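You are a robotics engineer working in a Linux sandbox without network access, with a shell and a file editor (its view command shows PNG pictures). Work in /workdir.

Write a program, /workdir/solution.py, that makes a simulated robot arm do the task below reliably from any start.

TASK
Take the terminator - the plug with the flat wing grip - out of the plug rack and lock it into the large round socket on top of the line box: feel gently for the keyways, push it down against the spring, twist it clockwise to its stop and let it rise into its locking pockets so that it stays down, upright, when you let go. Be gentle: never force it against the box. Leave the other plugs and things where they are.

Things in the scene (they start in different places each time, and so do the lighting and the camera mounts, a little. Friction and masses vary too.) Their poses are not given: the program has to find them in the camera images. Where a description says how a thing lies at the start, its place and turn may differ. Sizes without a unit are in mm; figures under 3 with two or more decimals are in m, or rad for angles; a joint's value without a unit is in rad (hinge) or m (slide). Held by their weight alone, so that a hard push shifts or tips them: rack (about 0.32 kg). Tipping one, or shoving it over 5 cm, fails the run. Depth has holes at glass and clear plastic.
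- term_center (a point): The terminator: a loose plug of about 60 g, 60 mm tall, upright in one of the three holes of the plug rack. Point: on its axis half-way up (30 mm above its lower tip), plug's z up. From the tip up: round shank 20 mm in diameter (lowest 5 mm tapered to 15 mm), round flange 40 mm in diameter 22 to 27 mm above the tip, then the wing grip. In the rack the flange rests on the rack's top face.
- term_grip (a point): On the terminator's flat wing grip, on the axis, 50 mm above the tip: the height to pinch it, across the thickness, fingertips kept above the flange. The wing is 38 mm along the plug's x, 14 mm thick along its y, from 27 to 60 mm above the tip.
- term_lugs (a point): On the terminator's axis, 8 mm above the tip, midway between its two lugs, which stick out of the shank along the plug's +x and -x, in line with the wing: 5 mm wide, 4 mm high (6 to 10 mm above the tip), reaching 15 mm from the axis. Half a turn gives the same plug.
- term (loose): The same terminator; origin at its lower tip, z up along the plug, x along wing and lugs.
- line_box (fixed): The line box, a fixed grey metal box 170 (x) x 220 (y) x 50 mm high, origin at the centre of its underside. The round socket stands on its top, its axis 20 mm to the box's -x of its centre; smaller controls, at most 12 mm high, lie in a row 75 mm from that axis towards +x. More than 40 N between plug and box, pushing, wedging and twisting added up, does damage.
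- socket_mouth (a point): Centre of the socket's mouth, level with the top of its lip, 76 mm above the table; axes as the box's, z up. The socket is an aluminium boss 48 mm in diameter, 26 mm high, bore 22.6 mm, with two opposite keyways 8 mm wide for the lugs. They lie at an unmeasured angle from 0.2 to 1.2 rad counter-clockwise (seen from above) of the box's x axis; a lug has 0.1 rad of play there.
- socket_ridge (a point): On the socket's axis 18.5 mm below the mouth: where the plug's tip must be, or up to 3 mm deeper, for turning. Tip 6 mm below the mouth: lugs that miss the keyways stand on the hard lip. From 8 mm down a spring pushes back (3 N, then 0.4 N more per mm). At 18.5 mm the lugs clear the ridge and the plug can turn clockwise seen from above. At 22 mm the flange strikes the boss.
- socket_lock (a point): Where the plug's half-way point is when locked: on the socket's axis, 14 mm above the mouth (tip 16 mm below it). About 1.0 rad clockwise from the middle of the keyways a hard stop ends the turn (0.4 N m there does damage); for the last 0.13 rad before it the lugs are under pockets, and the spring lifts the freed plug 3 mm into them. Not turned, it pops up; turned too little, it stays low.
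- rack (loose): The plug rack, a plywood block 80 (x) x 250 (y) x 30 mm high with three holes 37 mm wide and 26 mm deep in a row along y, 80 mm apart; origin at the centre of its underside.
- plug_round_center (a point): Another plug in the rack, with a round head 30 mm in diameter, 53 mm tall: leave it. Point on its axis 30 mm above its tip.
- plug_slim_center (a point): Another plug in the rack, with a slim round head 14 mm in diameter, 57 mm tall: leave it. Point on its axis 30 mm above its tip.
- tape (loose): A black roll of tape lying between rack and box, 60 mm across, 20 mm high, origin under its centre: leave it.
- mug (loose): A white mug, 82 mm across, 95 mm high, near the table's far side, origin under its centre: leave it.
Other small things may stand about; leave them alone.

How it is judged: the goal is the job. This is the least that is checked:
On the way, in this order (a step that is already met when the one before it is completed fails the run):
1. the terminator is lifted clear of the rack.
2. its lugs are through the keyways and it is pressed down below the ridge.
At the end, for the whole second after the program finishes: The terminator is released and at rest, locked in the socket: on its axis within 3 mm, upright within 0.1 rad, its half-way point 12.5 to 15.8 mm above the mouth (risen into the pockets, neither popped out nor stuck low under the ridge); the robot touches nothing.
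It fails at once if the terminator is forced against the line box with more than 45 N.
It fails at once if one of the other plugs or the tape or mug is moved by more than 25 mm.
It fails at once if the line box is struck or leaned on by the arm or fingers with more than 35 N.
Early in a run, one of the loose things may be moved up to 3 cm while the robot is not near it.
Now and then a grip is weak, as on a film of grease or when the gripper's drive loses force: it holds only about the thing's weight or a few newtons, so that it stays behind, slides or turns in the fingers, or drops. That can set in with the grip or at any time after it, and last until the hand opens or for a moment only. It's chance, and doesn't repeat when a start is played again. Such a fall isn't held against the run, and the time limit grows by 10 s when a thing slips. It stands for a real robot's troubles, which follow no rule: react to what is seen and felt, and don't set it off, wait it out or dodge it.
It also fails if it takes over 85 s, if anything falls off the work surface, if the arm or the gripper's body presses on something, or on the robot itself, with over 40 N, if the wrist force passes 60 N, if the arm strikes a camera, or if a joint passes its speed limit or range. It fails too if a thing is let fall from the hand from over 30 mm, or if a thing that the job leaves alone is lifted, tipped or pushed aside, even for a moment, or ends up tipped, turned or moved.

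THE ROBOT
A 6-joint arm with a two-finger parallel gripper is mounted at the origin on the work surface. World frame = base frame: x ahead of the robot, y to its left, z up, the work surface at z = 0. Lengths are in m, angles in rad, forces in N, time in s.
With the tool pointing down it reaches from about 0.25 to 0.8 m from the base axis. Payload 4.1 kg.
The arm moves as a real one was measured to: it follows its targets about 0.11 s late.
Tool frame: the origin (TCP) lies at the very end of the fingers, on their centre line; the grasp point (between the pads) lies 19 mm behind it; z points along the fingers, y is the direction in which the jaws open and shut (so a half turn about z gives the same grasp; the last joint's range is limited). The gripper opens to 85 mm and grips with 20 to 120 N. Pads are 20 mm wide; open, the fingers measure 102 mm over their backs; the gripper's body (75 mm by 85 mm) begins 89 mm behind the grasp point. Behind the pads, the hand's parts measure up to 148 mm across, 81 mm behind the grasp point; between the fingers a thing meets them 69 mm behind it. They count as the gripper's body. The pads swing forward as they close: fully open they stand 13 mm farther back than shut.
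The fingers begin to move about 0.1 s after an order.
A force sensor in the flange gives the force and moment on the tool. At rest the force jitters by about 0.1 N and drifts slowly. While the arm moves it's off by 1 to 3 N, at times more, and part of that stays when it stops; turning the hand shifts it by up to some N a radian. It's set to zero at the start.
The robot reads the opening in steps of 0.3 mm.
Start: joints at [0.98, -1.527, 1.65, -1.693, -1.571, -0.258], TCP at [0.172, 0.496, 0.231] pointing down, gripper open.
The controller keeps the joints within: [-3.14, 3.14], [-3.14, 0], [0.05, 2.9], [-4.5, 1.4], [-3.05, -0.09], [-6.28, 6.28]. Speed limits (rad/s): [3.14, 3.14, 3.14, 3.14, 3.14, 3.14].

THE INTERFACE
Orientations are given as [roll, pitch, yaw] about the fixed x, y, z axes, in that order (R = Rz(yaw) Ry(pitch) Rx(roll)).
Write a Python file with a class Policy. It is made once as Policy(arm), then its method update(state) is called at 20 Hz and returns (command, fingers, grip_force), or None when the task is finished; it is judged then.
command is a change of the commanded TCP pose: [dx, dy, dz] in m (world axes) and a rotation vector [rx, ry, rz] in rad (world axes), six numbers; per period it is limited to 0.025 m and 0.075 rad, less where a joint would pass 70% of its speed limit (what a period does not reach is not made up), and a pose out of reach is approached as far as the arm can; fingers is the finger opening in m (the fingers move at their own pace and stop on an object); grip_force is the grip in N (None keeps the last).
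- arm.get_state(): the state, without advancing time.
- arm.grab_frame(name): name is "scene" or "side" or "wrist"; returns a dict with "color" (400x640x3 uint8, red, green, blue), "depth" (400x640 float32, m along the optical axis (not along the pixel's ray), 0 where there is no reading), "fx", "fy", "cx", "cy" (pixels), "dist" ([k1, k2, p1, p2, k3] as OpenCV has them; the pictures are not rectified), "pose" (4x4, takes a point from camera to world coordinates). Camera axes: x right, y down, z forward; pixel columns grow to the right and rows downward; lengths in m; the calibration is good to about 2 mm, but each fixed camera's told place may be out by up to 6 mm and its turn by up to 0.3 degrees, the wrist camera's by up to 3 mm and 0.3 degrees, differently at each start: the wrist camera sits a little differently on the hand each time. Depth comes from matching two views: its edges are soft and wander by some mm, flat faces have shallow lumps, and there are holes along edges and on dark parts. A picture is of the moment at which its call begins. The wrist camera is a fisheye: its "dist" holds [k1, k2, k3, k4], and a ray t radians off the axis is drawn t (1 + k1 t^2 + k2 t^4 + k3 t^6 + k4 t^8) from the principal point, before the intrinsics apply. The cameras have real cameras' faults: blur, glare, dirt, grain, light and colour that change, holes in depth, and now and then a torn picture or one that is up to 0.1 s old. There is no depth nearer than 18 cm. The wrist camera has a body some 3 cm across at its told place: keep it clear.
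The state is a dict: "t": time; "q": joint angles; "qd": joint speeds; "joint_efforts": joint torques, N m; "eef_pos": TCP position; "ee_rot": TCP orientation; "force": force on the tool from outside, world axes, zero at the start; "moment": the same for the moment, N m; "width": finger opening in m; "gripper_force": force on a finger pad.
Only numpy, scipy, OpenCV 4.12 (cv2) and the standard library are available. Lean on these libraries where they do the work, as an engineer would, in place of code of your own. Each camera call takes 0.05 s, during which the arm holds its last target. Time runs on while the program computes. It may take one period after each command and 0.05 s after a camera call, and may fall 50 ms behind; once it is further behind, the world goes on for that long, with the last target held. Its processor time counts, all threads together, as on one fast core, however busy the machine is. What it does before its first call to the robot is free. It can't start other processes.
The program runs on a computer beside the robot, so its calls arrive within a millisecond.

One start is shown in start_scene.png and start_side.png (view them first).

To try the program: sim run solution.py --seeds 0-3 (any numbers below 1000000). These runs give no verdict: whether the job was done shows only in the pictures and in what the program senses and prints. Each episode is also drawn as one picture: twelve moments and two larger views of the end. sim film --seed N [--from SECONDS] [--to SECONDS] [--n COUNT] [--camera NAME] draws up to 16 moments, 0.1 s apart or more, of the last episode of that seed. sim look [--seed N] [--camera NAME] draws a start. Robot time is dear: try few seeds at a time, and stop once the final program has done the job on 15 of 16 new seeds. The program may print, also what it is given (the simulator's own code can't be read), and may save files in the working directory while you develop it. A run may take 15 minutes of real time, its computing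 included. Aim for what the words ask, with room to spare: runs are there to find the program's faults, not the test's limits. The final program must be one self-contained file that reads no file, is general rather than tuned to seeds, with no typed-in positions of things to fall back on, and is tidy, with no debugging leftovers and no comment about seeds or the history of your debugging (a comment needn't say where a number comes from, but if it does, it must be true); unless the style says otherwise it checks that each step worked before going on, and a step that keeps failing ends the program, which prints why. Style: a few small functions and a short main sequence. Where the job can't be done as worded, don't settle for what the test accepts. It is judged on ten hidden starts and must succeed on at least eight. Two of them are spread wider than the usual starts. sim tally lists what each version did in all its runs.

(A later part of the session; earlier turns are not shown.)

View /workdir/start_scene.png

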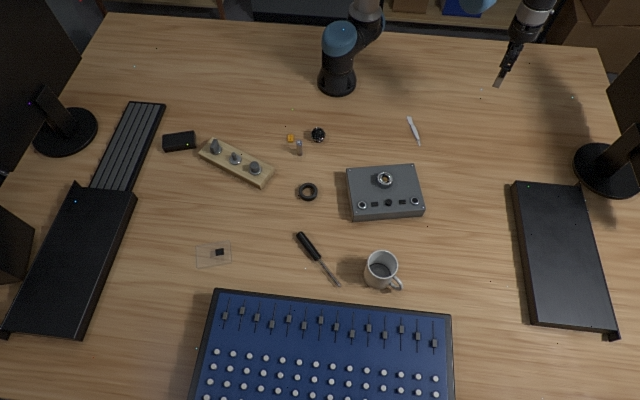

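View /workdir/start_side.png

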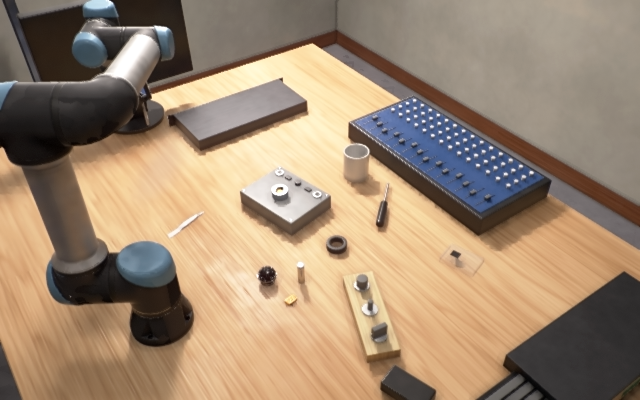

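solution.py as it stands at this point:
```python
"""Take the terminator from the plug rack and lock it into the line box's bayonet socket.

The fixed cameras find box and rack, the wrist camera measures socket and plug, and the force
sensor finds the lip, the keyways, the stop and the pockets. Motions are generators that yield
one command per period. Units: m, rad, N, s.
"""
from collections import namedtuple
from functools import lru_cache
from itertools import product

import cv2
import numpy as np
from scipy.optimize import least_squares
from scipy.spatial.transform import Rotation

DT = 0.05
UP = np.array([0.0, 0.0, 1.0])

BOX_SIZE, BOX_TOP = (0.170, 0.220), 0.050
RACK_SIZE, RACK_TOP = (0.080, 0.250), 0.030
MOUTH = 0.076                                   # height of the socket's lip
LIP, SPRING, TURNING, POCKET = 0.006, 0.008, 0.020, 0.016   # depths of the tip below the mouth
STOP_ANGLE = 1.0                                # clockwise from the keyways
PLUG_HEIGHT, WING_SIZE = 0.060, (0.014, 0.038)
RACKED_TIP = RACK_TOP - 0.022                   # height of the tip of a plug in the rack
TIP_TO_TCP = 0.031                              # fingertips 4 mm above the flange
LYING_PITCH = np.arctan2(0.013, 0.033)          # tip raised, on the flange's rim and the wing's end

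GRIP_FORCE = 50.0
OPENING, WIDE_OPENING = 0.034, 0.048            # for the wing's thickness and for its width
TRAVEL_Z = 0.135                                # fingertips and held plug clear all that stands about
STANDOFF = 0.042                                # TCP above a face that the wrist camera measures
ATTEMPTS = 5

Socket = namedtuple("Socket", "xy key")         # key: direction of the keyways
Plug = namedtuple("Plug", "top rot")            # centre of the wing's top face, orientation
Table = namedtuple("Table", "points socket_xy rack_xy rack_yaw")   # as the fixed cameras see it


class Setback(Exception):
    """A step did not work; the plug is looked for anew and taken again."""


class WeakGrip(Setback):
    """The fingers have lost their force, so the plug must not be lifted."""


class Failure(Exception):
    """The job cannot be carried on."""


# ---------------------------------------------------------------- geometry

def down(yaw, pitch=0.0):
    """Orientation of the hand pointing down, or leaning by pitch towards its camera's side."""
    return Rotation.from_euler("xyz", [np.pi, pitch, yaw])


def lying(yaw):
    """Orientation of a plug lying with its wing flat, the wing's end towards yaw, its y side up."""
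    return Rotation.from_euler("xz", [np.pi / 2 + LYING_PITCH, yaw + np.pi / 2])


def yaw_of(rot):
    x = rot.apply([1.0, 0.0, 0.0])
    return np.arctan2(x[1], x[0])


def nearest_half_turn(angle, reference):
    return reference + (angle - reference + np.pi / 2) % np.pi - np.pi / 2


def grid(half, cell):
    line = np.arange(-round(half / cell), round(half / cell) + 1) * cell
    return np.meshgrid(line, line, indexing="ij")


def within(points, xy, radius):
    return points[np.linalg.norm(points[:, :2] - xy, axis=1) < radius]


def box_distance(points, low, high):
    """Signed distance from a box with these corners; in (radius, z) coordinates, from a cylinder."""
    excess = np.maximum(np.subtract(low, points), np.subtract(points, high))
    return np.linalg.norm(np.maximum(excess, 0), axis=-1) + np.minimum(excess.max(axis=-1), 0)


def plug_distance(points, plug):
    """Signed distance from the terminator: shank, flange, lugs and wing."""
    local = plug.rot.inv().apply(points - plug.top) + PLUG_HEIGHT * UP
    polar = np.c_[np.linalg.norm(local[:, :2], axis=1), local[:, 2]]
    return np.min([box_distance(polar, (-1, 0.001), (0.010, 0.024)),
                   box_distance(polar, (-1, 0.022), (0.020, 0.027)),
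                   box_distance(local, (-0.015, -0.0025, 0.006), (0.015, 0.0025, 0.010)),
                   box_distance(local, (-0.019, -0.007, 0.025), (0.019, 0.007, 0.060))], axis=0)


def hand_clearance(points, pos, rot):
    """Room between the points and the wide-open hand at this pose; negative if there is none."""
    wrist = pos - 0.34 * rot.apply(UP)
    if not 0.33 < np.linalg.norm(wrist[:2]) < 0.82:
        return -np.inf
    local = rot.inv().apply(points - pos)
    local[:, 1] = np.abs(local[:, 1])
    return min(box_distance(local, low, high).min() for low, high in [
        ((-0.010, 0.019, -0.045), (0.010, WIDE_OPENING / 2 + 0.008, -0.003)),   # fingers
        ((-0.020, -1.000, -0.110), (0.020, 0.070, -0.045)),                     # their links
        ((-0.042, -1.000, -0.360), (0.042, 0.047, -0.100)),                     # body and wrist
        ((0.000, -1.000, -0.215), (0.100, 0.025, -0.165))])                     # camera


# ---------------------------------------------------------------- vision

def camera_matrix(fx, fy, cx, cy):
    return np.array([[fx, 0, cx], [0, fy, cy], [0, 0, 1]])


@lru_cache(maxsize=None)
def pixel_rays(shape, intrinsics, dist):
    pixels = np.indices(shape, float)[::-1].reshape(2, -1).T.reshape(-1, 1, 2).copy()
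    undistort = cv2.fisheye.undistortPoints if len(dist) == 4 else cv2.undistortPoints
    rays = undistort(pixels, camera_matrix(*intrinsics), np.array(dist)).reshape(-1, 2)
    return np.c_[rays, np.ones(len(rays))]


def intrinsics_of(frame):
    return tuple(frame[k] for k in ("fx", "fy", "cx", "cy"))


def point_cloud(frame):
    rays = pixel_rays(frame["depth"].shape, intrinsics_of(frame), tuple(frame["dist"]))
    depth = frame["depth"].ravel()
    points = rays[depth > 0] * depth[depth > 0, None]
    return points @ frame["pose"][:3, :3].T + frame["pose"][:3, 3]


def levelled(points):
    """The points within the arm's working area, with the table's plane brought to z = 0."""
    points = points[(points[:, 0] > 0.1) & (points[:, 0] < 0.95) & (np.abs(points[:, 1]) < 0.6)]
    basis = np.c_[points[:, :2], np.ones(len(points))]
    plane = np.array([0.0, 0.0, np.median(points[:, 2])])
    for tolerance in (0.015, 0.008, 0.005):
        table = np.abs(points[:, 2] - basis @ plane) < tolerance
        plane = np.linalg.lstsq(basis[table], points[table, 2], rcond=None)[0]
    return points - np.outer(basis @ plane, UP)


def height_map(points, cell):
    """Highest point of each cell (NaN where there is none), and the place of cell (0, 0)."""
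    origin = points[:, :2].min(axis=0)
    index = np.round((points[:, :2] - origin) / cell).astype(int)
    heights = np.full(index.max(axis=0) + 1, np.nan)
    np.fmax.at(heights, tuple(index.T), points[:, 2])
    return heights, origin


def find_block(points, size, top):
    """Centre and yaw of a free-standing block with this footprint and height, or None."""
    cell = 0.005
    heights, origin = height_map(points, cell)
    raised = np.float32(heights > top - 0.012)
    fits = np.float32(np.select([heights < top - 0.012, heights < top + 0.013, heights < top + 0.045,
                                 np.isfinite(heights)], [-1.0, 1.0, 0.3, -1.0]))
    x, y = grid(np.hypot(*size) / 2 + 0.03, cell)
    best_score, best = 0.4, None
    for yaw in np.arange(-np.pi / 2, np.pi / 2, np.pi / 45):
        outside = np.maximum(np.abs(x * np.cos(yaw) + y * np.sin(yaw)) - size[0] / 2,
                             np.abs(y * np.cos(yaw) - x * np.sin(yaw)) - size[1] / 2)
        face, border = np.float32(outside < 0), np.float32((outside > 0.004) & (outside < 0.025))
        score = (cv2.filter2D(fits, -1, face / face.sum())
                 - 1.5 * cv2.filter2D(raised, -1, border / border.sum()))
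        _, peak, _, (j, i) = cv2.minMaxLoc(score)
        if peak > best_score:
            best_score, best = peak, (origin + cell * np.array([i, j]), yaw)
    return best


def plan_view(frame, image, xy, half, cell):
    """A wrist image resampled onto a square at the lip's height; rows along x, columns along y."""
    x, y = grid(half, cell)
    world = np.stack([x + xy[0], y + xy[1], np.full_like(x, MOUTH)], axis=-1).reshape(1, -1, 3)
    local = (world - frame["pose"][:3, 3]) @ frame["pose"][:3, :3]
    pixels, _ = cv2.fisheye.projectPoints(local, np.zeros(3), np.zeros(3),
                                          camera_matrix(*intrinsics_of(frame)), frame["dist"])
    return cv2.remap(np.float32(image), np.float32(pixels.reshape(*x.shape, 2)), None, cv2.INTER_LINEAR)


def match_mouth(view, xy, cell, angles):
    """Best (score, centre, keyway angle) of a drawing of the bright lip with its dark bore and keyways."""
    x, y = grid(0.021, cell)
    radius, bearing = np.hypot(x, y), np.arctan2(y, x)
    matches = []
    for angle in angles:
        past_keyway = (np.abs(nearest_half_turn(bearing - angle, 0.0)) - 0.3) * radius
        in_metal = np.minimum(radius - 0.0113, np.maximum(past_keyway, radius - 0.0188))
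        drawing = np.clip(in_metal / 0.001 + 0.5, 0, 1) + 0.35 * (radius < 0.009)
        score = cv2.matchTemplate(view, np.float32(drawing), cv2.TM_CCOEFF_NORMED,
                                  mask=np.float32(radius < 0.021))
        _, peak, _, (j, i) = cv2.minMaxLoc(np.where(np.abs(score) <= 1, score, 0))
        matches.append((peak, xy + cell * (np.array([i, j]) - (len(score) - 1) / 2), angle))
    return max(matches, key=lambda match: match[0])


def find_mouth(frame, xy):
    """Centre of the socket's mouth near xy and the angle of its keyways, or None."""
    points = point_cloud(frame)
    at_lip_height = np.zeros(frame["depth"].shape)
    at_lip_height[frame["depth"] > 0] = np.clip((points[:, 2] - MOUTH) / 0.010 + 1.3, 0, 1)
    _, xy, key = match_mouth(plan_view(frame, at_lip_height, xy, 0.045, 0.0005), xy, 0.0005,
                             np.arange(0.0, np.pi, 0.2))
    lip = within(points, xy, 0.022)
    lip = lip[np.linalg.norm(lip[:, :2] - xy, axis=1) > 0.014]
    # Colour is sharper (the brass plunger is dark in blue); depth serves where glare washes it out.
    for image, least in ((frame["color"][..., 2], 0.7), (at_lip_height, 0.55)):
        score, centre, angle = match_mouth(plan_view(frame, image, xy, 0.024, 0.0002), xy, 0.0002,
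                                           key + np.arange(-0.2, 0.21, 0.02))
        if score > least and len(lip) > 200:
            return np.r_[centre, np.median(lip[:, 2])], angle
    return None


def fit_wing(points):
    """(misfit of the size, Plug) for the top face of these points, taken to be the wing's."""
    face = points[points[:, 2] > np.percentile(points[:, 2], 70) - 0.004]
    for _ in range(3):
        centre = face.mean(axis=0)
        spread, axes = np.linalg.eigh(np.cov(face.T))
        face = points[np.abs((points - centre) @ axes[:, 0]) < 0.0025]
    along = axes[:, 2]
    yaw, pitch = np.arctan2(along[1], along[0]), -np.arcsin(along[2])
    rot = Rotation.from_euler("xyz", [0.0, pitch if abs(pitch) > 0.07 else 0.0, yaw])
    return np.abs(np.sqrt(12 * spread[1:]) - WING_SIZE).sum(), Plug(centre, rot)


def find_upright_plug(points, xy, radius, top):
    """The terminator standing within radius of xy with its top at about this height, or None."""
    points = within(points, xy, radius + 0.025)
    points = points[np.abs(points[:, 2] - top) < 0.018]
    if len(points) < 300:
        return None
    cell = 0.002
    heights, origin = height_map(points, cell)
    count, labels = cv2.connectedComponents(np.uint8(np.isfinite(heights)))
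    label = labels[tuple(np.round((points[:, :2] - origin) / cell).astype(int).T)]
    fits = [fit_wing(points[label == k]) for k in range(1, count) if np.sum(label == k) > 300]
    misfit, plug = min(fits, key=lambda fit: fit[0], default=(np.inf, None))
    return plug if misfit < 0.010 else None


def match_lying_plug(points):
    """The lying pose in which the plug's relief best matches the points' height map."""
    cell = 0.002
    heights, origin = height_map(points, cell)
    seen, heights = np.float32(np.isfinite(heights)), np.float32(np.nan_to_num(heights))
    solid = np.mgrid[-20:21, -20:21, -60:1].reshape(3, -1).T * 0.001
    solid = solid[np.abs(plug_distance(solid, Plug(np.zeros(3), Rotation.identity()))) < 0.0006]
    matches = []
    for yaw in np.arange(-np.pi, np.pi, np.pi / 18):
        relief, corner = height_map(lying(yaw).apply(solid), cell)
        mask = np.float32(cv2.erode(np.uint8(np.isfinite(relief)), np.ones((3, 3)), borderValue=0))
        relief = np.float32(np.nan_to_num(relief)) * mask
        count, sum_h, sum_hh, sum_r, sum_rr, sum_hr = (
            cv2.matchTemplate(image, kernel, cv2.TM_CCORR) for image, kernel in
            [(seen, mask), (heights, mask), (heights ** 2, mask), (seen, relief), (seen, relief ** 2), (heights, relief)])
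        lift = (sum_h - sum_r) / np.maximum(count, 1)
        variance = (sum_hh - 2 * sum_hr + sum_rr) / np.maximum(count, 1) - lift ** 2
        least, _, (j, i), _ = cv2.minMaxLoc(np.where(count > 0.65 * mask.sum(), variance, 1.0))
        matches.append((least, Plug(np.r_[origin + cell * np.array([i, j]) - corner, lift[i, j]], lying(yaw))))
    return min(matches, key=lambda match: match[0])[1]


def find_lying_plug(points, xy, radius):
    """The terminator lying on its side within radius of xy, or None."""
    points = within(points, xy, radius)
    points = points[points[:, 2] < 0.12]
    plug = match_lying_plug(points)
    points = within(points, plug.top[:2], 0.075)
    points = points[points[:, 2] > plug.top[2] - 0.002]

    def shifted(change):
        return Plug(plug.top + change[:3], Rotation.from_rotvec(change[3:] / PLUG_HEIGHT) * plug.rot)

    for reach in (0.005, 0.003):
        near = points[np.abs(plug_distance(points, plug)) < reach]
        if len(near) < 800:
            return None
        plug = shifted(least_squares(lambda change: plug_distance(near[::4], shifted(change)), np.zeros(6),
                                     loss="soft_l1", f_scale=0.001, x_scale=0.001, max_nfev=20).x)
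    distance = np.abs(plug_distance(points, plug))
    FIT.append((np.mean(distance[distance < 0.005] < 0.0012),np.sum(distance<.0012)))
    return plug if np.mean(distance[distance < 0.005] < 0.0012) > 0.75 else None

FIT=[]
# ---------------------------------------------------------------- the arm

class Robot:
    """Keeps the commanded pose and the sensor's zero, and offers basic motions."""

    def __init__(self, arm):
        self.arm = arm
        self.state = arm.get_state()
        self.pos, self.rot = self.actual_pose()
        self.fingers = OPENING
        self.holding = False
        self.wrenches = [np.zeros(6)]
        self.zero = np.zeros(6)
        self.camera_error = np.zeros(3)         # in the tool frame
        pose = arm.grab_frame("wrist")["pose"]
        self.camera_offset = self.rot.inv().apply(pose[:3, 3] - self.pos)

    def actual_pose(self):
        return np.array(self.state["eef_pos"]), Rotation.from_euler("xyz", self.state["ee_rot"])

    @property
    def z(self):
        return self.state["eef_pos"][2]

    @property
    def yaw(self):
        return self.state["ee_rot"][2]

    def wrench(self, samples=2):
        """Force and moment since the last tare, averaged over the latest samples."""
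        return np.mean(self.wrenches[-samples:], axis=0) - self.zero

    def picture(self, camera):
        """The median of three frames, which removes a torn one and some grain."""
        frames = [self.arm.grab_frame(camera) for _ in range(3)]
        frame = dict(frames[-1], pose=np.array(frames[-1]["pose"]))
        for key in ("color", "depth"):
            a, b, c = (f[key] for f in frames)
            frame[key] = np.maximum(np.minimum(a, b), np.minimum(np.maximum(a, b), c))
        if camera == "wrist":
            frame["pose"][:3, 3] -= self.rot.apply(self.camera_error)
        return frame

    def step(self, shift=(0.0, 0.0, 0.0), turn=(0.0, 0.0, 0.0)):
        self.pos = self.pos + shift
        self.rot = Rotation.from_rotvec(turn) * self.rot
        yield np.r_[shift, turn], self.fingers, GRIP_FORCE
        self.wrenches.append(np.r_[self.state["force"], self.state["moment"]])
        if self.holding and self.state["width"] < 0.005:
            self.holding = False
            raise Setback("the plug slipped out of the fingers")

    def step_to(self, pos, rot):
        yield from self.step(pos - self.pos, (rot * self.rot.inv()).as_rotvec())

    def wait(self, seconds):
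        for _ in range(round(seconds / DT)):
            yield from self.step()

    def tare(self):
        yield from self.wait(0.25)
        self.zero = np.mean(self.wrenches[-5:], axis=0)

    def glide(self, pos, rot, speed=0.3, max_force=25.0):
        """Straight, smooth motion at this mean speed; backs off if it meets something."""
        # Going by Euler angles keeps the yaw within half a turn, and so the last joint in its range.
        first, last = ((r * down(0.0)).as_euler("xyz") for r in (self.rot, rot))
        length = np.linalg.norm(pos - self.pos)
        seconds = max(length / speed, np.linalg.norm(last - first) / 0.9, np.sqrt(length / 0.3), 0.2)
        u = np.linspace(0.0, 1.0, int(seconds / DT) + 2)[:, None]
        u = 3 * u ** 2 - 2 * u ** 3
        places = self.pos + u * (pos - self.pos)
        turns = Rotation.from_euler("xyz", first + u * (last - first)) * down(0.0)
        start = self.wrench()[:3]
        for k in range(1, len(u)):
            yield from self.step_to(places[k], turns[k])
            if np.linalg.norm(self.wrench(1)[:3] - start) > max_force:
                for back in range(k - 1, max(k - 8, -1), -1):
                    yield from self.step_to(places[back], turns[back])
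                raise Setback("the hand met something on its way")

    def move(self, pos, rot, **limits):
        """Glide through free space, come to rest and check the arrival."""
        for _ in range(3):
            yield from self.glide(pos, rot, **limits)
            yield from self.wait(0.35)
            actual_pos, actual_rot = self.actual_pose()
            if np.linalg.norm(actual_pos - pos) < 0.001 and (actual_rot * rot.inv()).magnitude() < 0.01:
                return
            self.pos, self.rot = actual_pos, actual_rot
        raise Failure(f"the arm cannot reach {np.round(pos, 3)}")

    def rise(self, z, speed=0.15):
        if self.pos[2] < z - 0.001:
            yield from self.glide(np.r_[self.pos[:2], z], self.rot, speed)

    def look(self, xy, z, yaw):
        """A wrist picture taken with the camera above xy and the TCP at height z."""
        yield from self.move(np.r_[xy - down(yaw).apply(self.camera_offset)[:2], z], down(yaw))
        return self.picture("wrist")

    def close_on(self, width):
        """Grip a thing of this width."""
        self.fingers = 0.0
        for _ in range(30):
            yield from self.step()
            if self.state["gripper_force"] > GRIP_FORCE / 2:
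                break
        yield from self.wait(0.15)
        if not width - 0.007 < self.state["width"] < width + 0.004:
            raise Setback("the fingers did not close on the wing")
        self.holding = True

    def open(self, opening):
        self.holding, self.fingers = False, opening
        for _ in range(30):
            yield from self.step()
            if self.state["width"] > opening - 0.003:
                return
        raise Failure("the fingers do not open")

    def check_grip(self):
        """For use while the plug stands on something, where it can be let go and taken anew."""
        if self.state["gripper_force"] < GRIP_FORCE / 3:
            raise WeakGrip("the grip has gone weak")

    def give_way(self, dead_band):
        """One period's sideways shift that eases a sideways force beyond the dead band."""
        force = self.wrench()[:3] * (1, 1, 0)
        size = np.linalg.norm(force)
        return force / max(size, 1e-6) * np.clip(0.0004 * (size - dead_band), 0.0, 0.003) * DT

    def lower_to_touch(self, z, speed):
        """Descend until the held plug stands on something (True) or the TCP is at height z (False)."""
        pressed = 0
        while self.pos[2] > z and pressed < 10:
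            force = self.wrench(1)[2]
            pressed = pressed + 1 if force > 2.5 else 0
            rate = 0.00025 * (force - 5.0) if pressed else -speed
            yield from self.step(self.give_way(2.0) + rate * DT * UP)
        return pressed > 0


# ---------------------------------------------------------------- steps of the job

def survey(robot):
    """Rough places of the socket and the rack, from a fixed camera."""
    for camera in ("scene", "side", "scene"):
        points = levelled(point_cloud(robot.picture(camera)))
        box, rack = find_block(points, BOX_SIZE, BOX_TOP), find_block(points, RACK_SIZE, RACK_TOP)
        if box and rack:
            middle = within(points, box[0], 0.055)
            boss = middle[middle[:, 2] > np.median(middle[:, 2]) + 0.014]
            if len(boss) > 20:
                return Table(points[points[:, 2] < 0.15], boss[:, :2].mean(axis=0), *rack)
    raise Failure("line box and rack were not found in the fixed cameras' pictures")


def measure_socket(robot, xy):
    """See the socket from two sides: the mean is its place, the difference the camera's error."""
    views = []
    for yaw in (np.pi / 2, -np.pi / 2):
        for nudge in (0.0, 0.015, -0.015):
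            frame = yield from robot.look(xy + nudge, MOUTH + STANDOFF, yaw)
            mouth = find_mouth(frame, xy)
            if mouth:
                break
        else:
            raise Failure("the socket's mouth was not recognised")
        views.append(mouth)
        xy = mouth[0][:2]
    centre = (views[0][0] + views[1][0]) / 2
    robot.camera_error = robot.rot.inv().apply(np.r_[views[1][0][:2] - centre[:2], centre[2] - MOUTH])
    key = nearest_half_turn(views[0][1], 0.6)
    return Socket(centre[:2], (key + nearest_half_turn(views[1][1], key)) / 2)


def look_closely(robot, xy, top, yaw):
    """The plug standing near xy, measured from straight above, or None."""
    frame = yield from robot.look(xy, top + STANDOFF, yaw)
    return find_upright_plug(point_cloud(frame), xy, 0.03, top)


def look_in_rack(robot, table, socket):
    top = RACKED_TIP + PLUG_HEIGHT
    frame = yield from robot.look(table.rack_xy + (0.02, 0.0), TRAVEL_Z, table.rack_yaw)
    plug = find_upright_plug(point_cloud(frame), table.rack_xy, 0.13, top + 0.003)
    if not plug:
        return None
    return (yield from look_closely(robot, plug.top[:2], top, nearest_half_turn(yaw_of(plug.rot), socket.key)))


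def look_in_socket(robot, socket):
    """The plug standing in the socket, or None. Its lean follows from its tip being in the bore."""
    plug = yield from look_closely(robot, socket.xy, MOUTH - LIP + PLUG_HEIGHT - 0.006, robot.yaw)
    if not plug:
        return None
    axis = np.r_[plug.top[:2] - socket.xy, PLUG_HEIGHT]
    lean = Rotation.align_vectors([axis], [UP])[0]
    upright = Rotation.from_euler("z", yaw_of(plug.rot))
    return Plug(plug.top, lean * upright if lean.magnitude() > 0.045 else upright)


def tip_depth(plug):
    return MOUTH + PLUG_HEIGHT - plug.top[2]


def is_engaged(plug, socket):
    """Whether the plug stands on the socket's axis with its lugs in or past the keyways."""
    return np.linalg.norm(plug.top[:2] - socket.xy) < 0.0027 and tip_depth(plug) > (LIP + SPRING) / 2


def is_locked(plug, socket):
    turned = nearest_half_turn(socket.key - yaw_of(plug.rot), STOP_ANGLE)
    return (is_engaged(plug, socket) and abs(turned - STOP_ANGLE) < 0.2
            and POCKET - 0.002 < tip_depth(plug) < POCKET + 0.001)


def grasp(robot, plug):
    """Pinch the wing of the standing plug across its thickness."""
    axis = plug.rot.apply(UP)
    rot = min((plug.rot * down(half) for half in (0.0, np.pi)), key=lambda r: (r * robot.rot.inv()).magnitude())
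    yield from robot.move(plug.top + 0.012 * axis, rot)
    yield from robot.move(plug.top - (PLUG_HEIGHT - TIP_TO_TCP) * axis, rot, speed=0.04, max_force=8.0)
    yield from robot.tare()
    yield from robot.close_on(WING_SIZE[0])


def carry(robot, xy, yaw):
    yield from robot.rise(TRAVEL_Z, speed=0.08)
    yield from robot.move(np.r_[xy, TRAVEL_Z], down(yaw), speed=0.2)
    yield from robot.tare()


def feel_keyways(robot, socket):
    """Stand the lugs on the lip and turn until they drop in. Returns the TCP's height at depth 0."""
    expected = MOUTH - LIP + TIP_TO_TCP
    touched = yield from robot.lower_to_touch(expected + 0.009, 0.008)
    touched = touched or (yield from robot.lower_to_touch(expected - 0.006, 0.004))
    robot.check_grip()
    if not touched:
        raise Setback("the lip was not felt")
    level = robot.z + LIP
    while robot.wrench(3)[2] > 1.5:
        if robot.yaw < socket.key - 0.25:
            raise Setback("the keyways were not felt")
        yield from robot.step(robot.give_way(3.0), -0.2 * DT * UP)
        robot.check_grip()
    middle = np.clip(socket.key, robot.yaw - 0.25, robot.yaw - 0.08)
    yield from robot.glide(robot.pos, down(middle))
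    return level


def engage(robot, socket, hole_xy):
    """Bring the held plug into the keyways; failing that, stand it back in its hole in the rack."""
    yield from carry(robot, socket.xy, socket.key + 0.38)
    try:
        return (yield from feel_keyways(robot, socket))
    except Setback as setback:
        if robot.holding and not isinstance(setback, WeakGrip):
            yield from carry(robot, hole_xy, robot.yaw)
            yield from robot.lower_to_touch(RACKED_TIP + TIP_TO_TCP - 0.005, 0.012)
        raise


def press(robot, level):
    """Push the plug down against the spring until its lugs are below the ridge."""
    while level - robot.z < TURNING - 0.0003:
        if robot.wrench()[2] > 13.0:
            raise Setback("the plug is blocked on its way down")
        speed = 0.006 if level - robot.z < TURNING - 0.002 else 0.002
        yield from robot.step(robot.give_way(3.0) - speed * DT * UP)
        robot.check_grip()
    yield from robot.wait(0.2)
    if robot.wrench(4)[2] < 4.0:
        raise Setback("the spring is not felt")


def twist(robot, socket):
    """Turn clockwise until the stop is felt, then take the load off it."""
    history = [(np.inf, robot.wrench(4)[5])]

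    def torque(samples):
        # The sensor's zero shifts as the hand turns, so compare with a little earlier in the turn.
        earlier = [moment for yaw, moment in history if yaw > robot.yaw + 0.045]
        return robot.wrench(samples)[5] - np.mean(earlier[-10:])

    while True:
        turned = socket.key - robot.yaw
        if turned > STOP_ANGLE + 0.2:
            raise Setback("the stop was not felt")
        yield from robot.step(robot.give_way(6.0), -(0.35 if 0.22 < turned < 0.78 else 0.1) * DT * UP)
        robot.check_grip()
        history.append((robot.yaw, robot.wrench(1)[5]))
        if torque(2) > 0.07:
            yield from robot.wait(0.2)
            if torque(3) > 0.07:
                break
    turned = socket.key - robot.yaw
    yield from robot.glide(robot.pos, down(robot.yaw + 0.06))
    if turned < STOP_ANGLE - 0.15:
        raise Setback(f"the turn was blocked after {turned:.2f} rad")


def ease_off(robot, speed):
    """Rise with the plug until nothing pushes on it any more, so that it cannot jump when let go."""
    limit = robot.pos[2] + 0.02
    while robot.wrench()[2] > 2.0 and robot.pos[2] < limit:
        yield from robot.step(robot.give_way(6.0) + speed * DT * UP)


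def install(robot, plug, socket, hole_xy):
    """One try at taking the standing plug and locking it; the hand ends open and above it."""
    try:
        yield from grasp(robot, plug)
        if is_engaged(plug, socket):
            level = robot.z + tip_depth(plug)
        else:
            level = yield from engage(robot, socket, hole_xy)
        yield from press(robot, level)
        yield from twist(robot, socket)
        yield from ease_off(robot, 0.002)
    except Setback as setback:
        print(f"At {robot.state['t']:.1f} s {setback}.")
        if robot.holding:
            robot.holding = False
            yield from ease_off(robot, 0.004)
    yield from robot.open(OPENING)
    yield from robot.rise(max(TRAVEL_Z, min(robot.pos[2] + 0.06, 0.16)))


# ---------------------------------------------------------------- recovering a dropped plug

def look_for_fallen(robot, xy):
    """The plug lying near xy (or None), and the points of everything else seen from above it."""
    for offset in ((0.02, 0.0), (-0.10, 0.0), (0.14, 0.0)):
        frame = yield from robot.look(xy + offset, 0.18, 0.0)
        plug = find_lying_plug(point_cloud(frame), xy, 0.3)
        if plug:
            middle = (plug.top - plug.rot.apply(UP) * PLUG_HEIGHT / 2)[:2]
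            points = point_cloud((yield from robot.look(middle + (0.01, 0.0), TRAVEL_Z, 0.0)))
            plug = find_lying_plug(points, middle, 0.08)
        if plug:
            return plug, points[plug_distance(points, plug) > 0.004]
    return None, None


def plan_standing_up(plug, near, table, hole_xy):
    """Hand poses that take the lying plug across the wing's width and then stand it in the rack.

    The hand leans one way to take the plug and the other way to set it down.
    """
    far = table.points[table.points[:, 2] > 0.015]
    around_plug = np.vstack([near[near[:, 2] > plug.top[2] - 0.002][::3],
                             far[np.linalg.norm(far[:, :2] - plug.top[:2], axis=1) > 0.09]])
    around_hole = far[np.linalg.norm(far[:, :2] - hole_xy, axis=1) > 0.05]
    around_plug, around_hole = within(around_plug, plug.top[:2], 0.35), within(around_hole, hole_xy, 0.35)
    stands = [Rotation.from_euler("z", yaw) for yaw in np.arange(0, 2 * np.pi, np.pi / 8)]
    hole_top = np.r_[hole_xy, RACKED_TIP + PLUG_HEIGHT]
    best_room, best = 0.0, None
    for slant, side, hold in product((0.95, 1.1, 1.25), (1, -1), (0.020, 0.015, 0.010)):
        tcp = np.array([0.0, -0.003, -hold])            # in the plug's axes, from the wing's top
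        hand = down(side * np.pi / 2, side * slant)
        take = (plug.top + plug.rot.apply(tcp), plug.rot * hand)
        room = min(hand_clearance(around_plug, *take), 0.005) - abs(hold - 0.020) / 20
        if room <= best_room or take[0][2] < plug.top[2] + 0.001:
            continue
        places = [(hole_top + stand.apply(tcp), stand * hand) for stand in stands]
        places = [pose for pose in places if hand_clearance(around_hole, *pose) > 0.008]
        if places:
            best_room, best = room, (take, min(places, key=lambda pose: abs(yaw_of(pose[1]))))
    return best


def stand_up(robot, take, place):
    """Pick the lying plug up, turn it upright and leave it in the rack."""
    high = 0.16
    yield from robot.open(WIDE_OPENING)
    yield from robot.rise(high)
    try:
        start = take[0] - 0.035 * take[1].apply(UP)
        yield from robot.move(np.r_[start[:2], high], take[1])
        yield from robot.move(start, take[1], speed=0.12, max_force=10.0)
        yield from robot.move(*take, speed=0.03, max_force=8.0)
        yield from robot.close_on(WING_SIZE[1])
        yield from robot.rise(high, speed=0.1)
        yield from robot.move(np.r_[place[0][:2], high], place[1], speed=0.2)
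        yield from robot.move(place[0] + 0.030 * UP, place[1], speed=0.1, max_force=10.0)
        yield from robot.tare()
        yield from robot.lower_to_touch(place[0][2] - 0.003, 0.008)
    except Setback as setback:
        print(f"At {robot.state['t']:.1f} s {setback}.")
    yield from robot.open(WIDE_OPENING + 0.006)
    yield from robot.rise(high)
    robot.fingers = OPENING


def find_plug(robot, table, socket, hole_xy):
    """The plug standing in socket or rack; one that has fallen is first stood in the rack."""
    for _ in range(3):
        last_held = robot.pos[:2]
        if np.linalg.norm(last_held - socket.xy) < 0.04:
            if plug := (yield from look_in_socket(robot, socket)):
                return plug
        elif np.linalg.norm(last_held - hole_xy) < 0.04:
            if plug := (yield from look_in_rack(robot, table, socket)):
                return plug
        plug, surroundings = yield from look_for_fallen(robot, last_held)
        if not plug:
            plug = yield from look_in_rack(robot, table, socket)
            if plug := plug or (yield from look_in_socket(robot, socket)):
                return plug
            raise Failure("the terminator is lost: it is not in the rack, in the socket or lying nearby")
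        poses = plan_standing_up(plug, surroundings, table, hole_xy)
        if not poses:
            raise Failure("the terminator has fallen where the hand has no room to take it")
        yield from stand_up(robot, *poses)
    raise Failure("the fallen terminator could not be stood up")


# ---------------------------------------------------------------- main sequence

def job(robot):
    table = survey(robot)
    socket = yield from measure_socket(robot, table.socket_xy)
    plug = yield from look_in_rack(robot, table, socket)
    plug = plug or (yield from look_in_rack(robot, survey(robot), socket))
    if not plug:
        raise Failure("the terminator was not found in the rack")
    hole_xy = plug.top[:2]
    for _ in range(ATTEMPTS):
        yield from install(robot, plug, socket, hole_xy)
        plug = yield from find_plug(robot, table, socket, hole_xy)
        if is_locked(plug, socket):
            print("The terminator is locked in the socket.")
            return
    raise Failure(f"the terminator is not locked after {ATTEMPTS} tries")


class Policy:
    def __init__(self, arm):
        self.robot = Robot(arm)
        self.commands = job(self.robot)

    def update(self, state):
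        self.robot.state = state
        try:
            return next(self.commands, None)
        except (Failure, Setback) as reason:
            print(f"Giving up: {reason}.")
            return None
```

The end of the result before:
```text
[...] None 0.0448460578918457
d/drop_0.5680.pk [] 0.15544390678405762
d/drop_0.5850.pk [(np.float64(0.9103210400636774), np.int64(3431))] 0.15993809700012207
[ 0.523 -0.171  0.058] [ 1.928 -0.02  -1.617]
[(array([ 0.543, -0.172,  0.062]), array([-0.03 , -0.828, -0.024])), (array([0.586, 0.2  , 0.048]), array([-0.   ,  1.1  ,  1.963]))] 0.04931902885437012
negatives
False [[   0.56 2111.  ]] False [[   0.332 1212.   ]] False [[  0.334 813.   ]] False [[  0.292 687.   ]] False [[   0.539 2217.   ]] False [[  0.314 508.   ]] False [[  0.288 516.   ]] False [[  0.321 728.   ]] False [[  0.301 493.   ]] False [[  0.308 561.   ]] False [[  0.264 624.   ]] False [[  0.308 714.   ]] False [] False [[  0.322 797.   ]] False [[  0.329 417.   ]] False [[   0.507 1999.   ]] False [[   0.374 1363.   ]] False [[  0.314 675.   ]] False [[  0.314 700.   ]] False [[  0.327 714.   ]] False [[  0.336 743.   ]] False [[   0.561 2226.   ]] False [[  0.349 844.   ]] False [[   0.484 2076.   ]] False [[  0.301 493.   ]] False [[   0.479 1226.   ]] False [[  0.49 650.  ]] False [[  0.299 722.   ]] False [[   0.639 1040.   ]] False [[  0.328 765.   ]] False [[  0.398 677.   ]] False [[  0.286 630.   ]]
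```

```bash
cd /workdir; cat > t2.py <<'E'
from solution import *
import pickle
o=pickle.load(open('d/drop_0.5680.pk','rb'));P=point_cloud(o['f']);P=within(P,o['p'],.3);P=P[P[:,2]<.12]
p=match_lying_plug(P);print(p.top,p.rot.as_euler('xyz'))
H,org=height_map(P,.002);print(org)
im=cv2.applyColorMap((np.nan_to_num(H)/.07*255).clip(0,255).astype('u1'),cv2.COLORMAP_TURBO);im[np.isnan(H)]=255
i,j=((p.top[:2]-org)/.002).astype(int);im[i-1:i+2,j-1:j+2]=(255,0,255)
cv2.imwrite('m.png',cv2.resize(im,None,fx=4,fy=4,interpolation=0))
E
python3 t2.py
```

View /workdir/m.png

```text
[ 0.36780886  0.14317175 -0.02576897] [ 1.94606715  0.         -2.44346095]
[ 0.34960483 -0.40214976]
```

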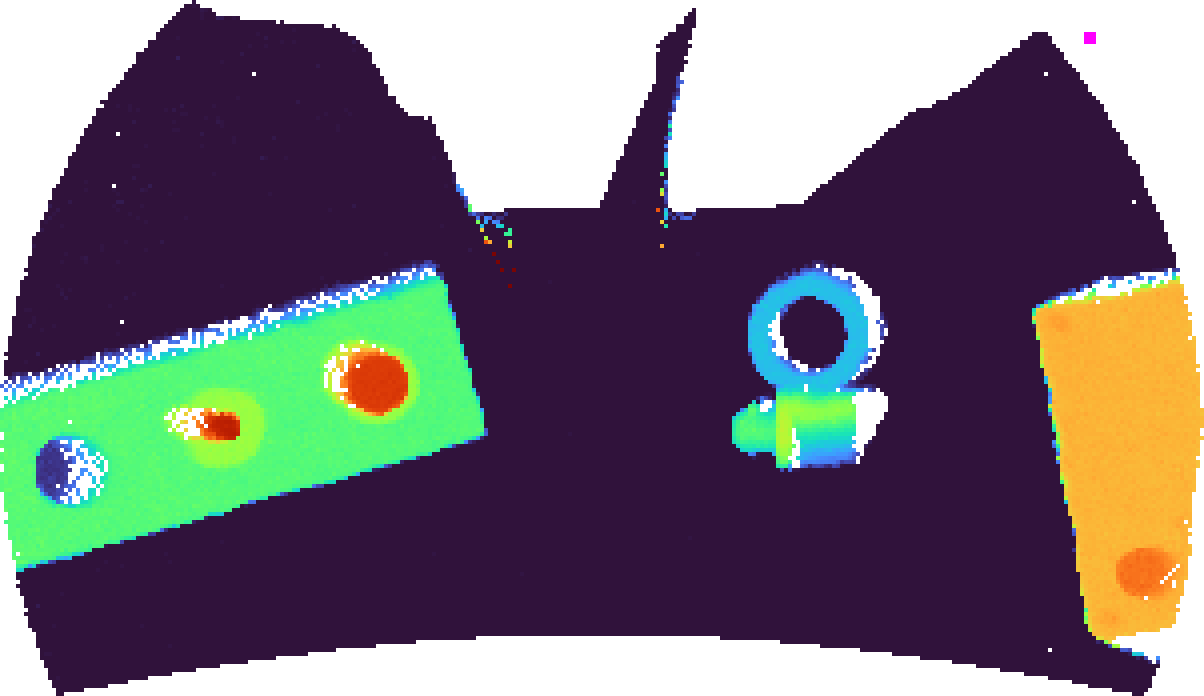

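```bash
cd /workdir; cat > edit2.py <<'E'
s=open('solution.py').read()
def rep(a,b):
    global s
    assert s.count(a)==1,a
    s=s.replace(a,b)
def between(a,b,new):
    global s
    i=s.index(a); j=s.index(b,i); s=s[:i]+new+s[j:]
between("    # Colour is sharper","def fit_wing",'''    # Glare can wash out the colour and holes can spoil the depth, so the better match counts.
    blue = frame["color"][..., 2]               # the brass plunger is dark in blue
    matches = [match_mouth(plan_view(frame, image, xy, 0.024, 0.0002), xy, 0.0002, key + np.arange(-0.2, 0.21, 0.02))
               for image in (blue, at_lip_height)]
    score, xy, key = max(matches, key=lambda match: match[0])
    return (np.r_[xy, np.median(lip[:, 2])], key) if score > 0.62 and len(lip) > 200 else None


''')
rep("    FIT.append((np.mean(distance[distance < 0.005] < 0.0012),np.sum(distance<.0012)))\n","")
rep("\nFIT=[]\n","\n\n")
rep("np.where(count > 0.65 * mask.sum(), variance, 1.0)","np.where((count > 0.65 * mask.sum()) & (lift > 0), variance, 1.0)")
rep("return min(box_distance(local, low, high).min() for low, high in [","distance = np.min([box_distance(local, low, high) for low, high in [")
rep("(0.100, 0.025, -0.165))])                     # camera\n","(0.100, 0.025, -0.165))]], axis=0)            # camera\n    return np.partition(distance, 3)[3]         # a few stray points do not count\n")
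rep("""            yield from robot.lower_to_touch(RACKED_TIP + TIP_TO_TCP - 0.005, 0.012)
""","""            yield from robot.move(np.r_[hole_xy, 0.085], robot.rot, speed=0.05, max_force=6.0)
            yield from robot.lower_to_touch(RACKED_TIP + TIP_TO_TCP - 0.005, 0.008)
""")
open('solution.py','w').write(s)
E
python3 edit2.py; cat > drop_tail.py <<'E'
_Q=Policy
class Policy(_Q):
    n=0; a=None
    def update(s,st):
        r=super().update(st); R=s.robot
        if r and R.holding and s.n<8 and st['eef_pos'][2]>.133:
            so=[e[1] for e in EV if e[0]==0][0]['xy']
            if s.a is None: s.a=np.linalg.norm(st['eef_pos'][:2]-so); s.f=.25+.7*((so[0]*3e3)%1)
            if np.linalg.norm(st['eef_pos'][:2]-so)<s.a*s.f or s.n:
                s.n+=1
                if s.n==1: print('forced drop',st['t'])
                return r[0],.017,r[2]
        return r
E
sed -i "s/else: r2=r/elif name=='look_for_fallen': r2=r[0] and (np.round(r[0].top*1e3),np.round(r[0].rot.as_euler('xyz'),2))\n            else: r2=r/" dbg_tail.py
cat solution.py dbg_tail.py drop_tail.py > drop.py; sim run drop.py --seeds 30-35
```

```text
seed 30: ran (71.73 s, 1.33 s of it while the program computed)
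  peaks (forces smoothed over 0.04 s; joint_speed as a share of its limit): {'wrist_N': 8.09, 'joint_speed': 0.46}
  printed:
      8.1 measure_socket -> Socket(xy=array([ 0.51242771, -0.19319035]), key=np.float64(0.09999999999999976)) | z 118.0 yaw -1.57 F [ 2.1 -1.4  0.2]
      12.0 look_closely -> top [587.  297.1  67.9] ypr [ 0.   0.  -2.5] | z 110.0 yaw 0.65 F [-0.   0.9 -0.7]
    forced drop 17.8583
    At 18.5 s the plug slipped out of the fingers.
      21.3 look_for_fallen -> (array([476.,   6.,   7.]), array([ 1.93,  0.  , -2.51])) | z 135.0 yaw 0.00 F [ 0.7 -0.6 -0.7]
      38.2 stand_up -> None | z 153.5 yaw -1.18 F [0.5 0.2 0.7]
      41.4 look_closely -> top [588.  296.7  67.9] ypr [ 0.    0.   -2.76] | z 110.0 yaw 0.39 F [0.  3.1 1.1]
      56.3 feel_keyways -> 0.10708235020346982 | z 100.7 yaw 0.15 F [ 0.7 -1.4  0.4]
      59.3 press -> None | z 87.1 yaw 0.10 F [-0.1 -0.2  7.4]
      66.1 twist -> None | z 87.2 yaw -0.93 F [ 1.4 -3.   7.9]
      68.7 ease_off -> None | z 91.8 yaw -0.90 F [ 2.9 -3.4  2.3]
      70.3 look_closely -> top [ 513.2 -193.6  120.8] ypr [0.   0.   2.24] | z 166.0 yaw -0.90 F [ 2.  -2.2  0.6]
    The terminator is locked in the socket.
      held: gf 0.0..53.3 width 11.1..34.2 maxF 9.1 log 225155210
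seed 31: ran (72.03 s, 1.38 s of it while the program computed)
  peaks (forces smoothed over 0.04 s; joint_speed as a share of its limit): {'wrist_N': 9.83, 'joint_speed': 0.65}
  printed:
      6.7 measure_socket -> Socket(xy=array([0.4325428 , 0.29022942]), key=np.float64(0.6800000000000002)) | z 118.0 yaw -1.57 F [-2.2 -3.6 -0.5]
      10.8 look_closely -> top [ 466.7 -337.4   67.8] ypr [ 0.    0.   -3.11] | z 110.0 yaw 0.02 F [ 0.2 -2.1 -0.6]
    forced drop 16.4583
    At 17.1 s the plug slipped out of the fingers.
      20.0 look_for_fallen -> (array([440.,  54.,   7.]), array([ 1.94,  0.  , -3.09])) | z 135.0 yaw -0.00 F [ 0.2 -0.4 -0.8]
      37.3 stand_up -> None | z 153.4 yaw -1.57 F [-0.3 -0.1  0.6]
      40.8 look_closely -> top [ 467.2 -339.1   67.8] ypr [0.  0.  3.1] | z 110.0 yaw -0.01 F [2.7 2.8 2.7]
      56.4 feel_keyways -> 0.10707169372075825 | z 100.8 yaw 0.73 F [0.2 0.2 0.6]
      59.4 press -> None | z 87.1 yaw 0.68 F [-1.5 -1.   8.5]
      66.5 twist -> None | z 87.2 yaw -0.37 F [-1.3 -2.5  8.2]
      69.0 ease_off -> None | z 91.7 yaw -0.34 F [ 0.6 -2.1  2.2]
      70.6 look_closely -> top [433.5 290.3 120.9] ypr [0.  0.  2.8] | z 166.0 yaw -0.34 F [-0.6 -2.4  0.6]
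    The terminator is locked in the socket.
      held: gf 0.0..52.9 width 11.1..34.2 maxF 10.3 log 225156336
seed 32: ran (91.66 s, 1.36 s of it while the program computed)
  peaks (forces smoothed over 0.04 s; joint_speed as a share of its limit): {'wrist_N': 7.86, 'joint_speed': 0.68}
  printed:
      6.6 measure_socket -> Socket(xy=array([0.39165421, 0.31035149]), key=np.float64(0.2799999999999998)) | z 118.0 yaw -1.57 F [-0.4  3.3  0.3]
      10.4 look_closely -> top [ 618.6 -124.7   67.8] ypr [ 0.    0.   -2.73] | z 110.0 yaw 0.42 F [-1.2  0.9  0.4]
    forced drop 15.3417
    At 15.9 s the plug slipped out of the fingers.
      18.9 look_for_fallen -> (array([445., -35.,   7.]), array([ 1.94, -0.  ,  1.17])) | z 135.0 yaw -0.00 F [ 0.3 -0.   0.2]
      41.9 stand_up -> None | z 153.5 yaw -2.75 F [0.4 0.  0.6]
      48.1 look_closely -> top [ 618.5 -125.5   68.2] ypr [0.   0.   1.95] | z 110.0 yaw -1.20 F [-0.4  1.2 -0.7]
    At 62.6 s the grip has gone weak.
      62.8 ease_off -> None | z 97.0 yaw 0.66 F [-0.4  0.6  2.6]
      64.4 look_closely -> top [391.3 309.9 130.1] ypr [ 0.   0.  -2.5] | z 166.0 yaw 0.66 F [-0.2  1.1  0.6]
      76.3 feel_keyways -> 0.10723919613634554 | z 100.9 yaw 0.33 F [0.1 0.8 1.4]
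      79.3 press -> None | z 87.3 yaw 0.28 F [-2.1 -0.3  7.8]
      held: gf 0.0..52.2 width 11.1..34.2 maxF 9.2 log 225174212
      86.1 twist -> None | z 87.3 yaw -0.74 F [-1.5  1.7  8.5]
      88.6 ease_off -> None | z 91.9 yaw -0.72 F [0.9 2.6 2.4]
      90.2 look_closely -> top [392.4 310.3 121. ] ypr [0.   0.   2.42] | z 166.0 yaw -0.72 F [-0.4  2.6  0.8]
    The terminator is locked in the socket.
      held: gf 0.0..52.2 width 11.1..34.2 maxF 9.7 log 225183359
seed 33: ran (29.22 s, 1.68 s of it while the program computed)
  peaks (forces smoothed over 0.04 s; joint_speed as a share of its limit): {'wrist_N': 4.06, 'joint_speed': 0.62}
  printed:
      7.4 measure_socket -> Socket(xy=array([0.55401916, 0.08999735]), key=np.float64(1.1600000000000001)) | z 118.0 yaw -1.57 F [ 1.  -3.  -0.3]
      13.6 look_closely -> top [ 587.8 -202.7   68.2] ypr [0.   0.   2.66] | z 110.0 yaw 2.65 F [-0.7 -2.2 -0.1]
    forced drop 19.0
    At 19.6 s the plug slipped out of the fingers.
      21.1 look_closely -> None | z 166.0 yaw 1.54 F [ 0.6  1.7 -0.7]
      27.6 look_for_fallen -> (array([587., -54.,   7.]), array([ 1.93, -0.01, -1.76])) | z 135.0 yaw -0.00 F [ 2.1  1.9 -0.5]
    Giving up: the terminator has fallen where the hand has no room to take it.
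      held: gf 0.0..51.6 width 11.1..17.0 maxF 3.5 log 225113193
seed 34: ran (74.79 s, 1.44 s of it while the program computed)
  peaks (forces smoothed over 0.04 s; joint_speed as a share of its limit): {'wrist_N': 9.26, 'joint_speed': 0.64}
  printed:
      8.3 measure_socket -> Socket(xy=array([ 0.48384782, -0.23329078]), key=np.float64(1.08)) | z 118.0 yaw -1.57 F [ 1.2  0.6 -0.3]
      12.7 look_closely -> top [330.3 317.6  68.2] ypr [ 0.    0.   -2.29] | z 110.0 yaw 0.85 F [ 0.4 -0.1 -0.1]
    forced drop 18.35
    At 18.9 s the plug slipped out of the fingers.
      22.5 look_for_fallen -> (array([440., -57.,   7.]), array([ 1.93, -0.01,  0.09])) | z 135.0 yaw 0.00 F [ 0.4  0.  -0.2]
      40.0 stand_up -> None | z 152.7 yaw 0.39 F [-0.4 -0.2  0.7]
      43.9 look_closely -> top [328.8 317.2  68. ] ypr [0.   0.   1.93] | z 110.0 yaw 1.96 F [ 2.3  1.  -2.9]
      59.2 feel_keyways -> 0.10719338283489716 | z 100.9 yaw 1.13 F [-0.3  0.7  1. ]
      62.2 press -> None | z 87.2 yaw 1.08 F [-1.6  1.2  8.3]
      69.2 twist -> None | z 87.3 yaw 0.04 F [0.2 2.4 8.7]
      71.7 ease_off -> None | z 91.8 yaw 0.06 F [1.8 0.6 2.4]
      73.3 look_closely -> top [ 484.2 -233.2  120.5] ypr [ 0.    0.   -3.08] | z 166.0 yaw 0.06 F [0.3 0.8 1.3]
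    The terminator is locked in the socket.
      held: gf 0.0..51.7 width 11.1..34.2 maxF 10.0 log 225199285
seed 35: stopped at 38.17 s: the arm or the gripper's body pressed on something with over 40 N (arm wrist1 on table_c0) (38.17 s, 1.38 s of it while the program computed)
  peaks (forces smoothed over 0.04 s; joint_speed as a share of its limit): {'wrist_N': 4.31, 'joint_speed': 0.7}
  printed:
      7.3 measure_socket -> Socket(xy=array([0.51247012, 0.10686782]), key=np.float64(0.74)) | z 118.0 yaw -1.57 F [-0.6  2.8  0.1]
      11.4 look_closely -> top [ 559.3 -229.2   67.8] ypr [ 0.    0.   -2.41] | z 110.0 yaw 0.76 F [-0.4 -0.1  0.3]
    forced drop 16.7083
    At 17.3 s the plug slipped out of the fingers.
      18.8 look_closely -> None | z 166.0 yaw 1.11 F [1.  0.4 0.4]
      21.7 look_for_fallen -> (array([516.,  68.,  57.]), array([ 1.94, -0.01,  3.09])) | z 135.0 yaw -0.00 F [-0.4  1.5 -0. ]
seed 30 drawn, picture: /workdir/pics/film_30_30.png
seed 31 drawn, picture: /workdir/pics/film_30_31.png
seed 32 drawn, picture: /workdir/pics/film_30_32.png
seed 33 drawn, picture: /workdir/pics/film_30_33.png
seed 34 drawn, picture: /workdir/pics/film_30_34.png
seed 35 drawn, picture: /workdir/pics/film_30_35.png
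6 run
```

View /workdir/pics/film_30_35.png

View /workdir/pics/film_30_33.png

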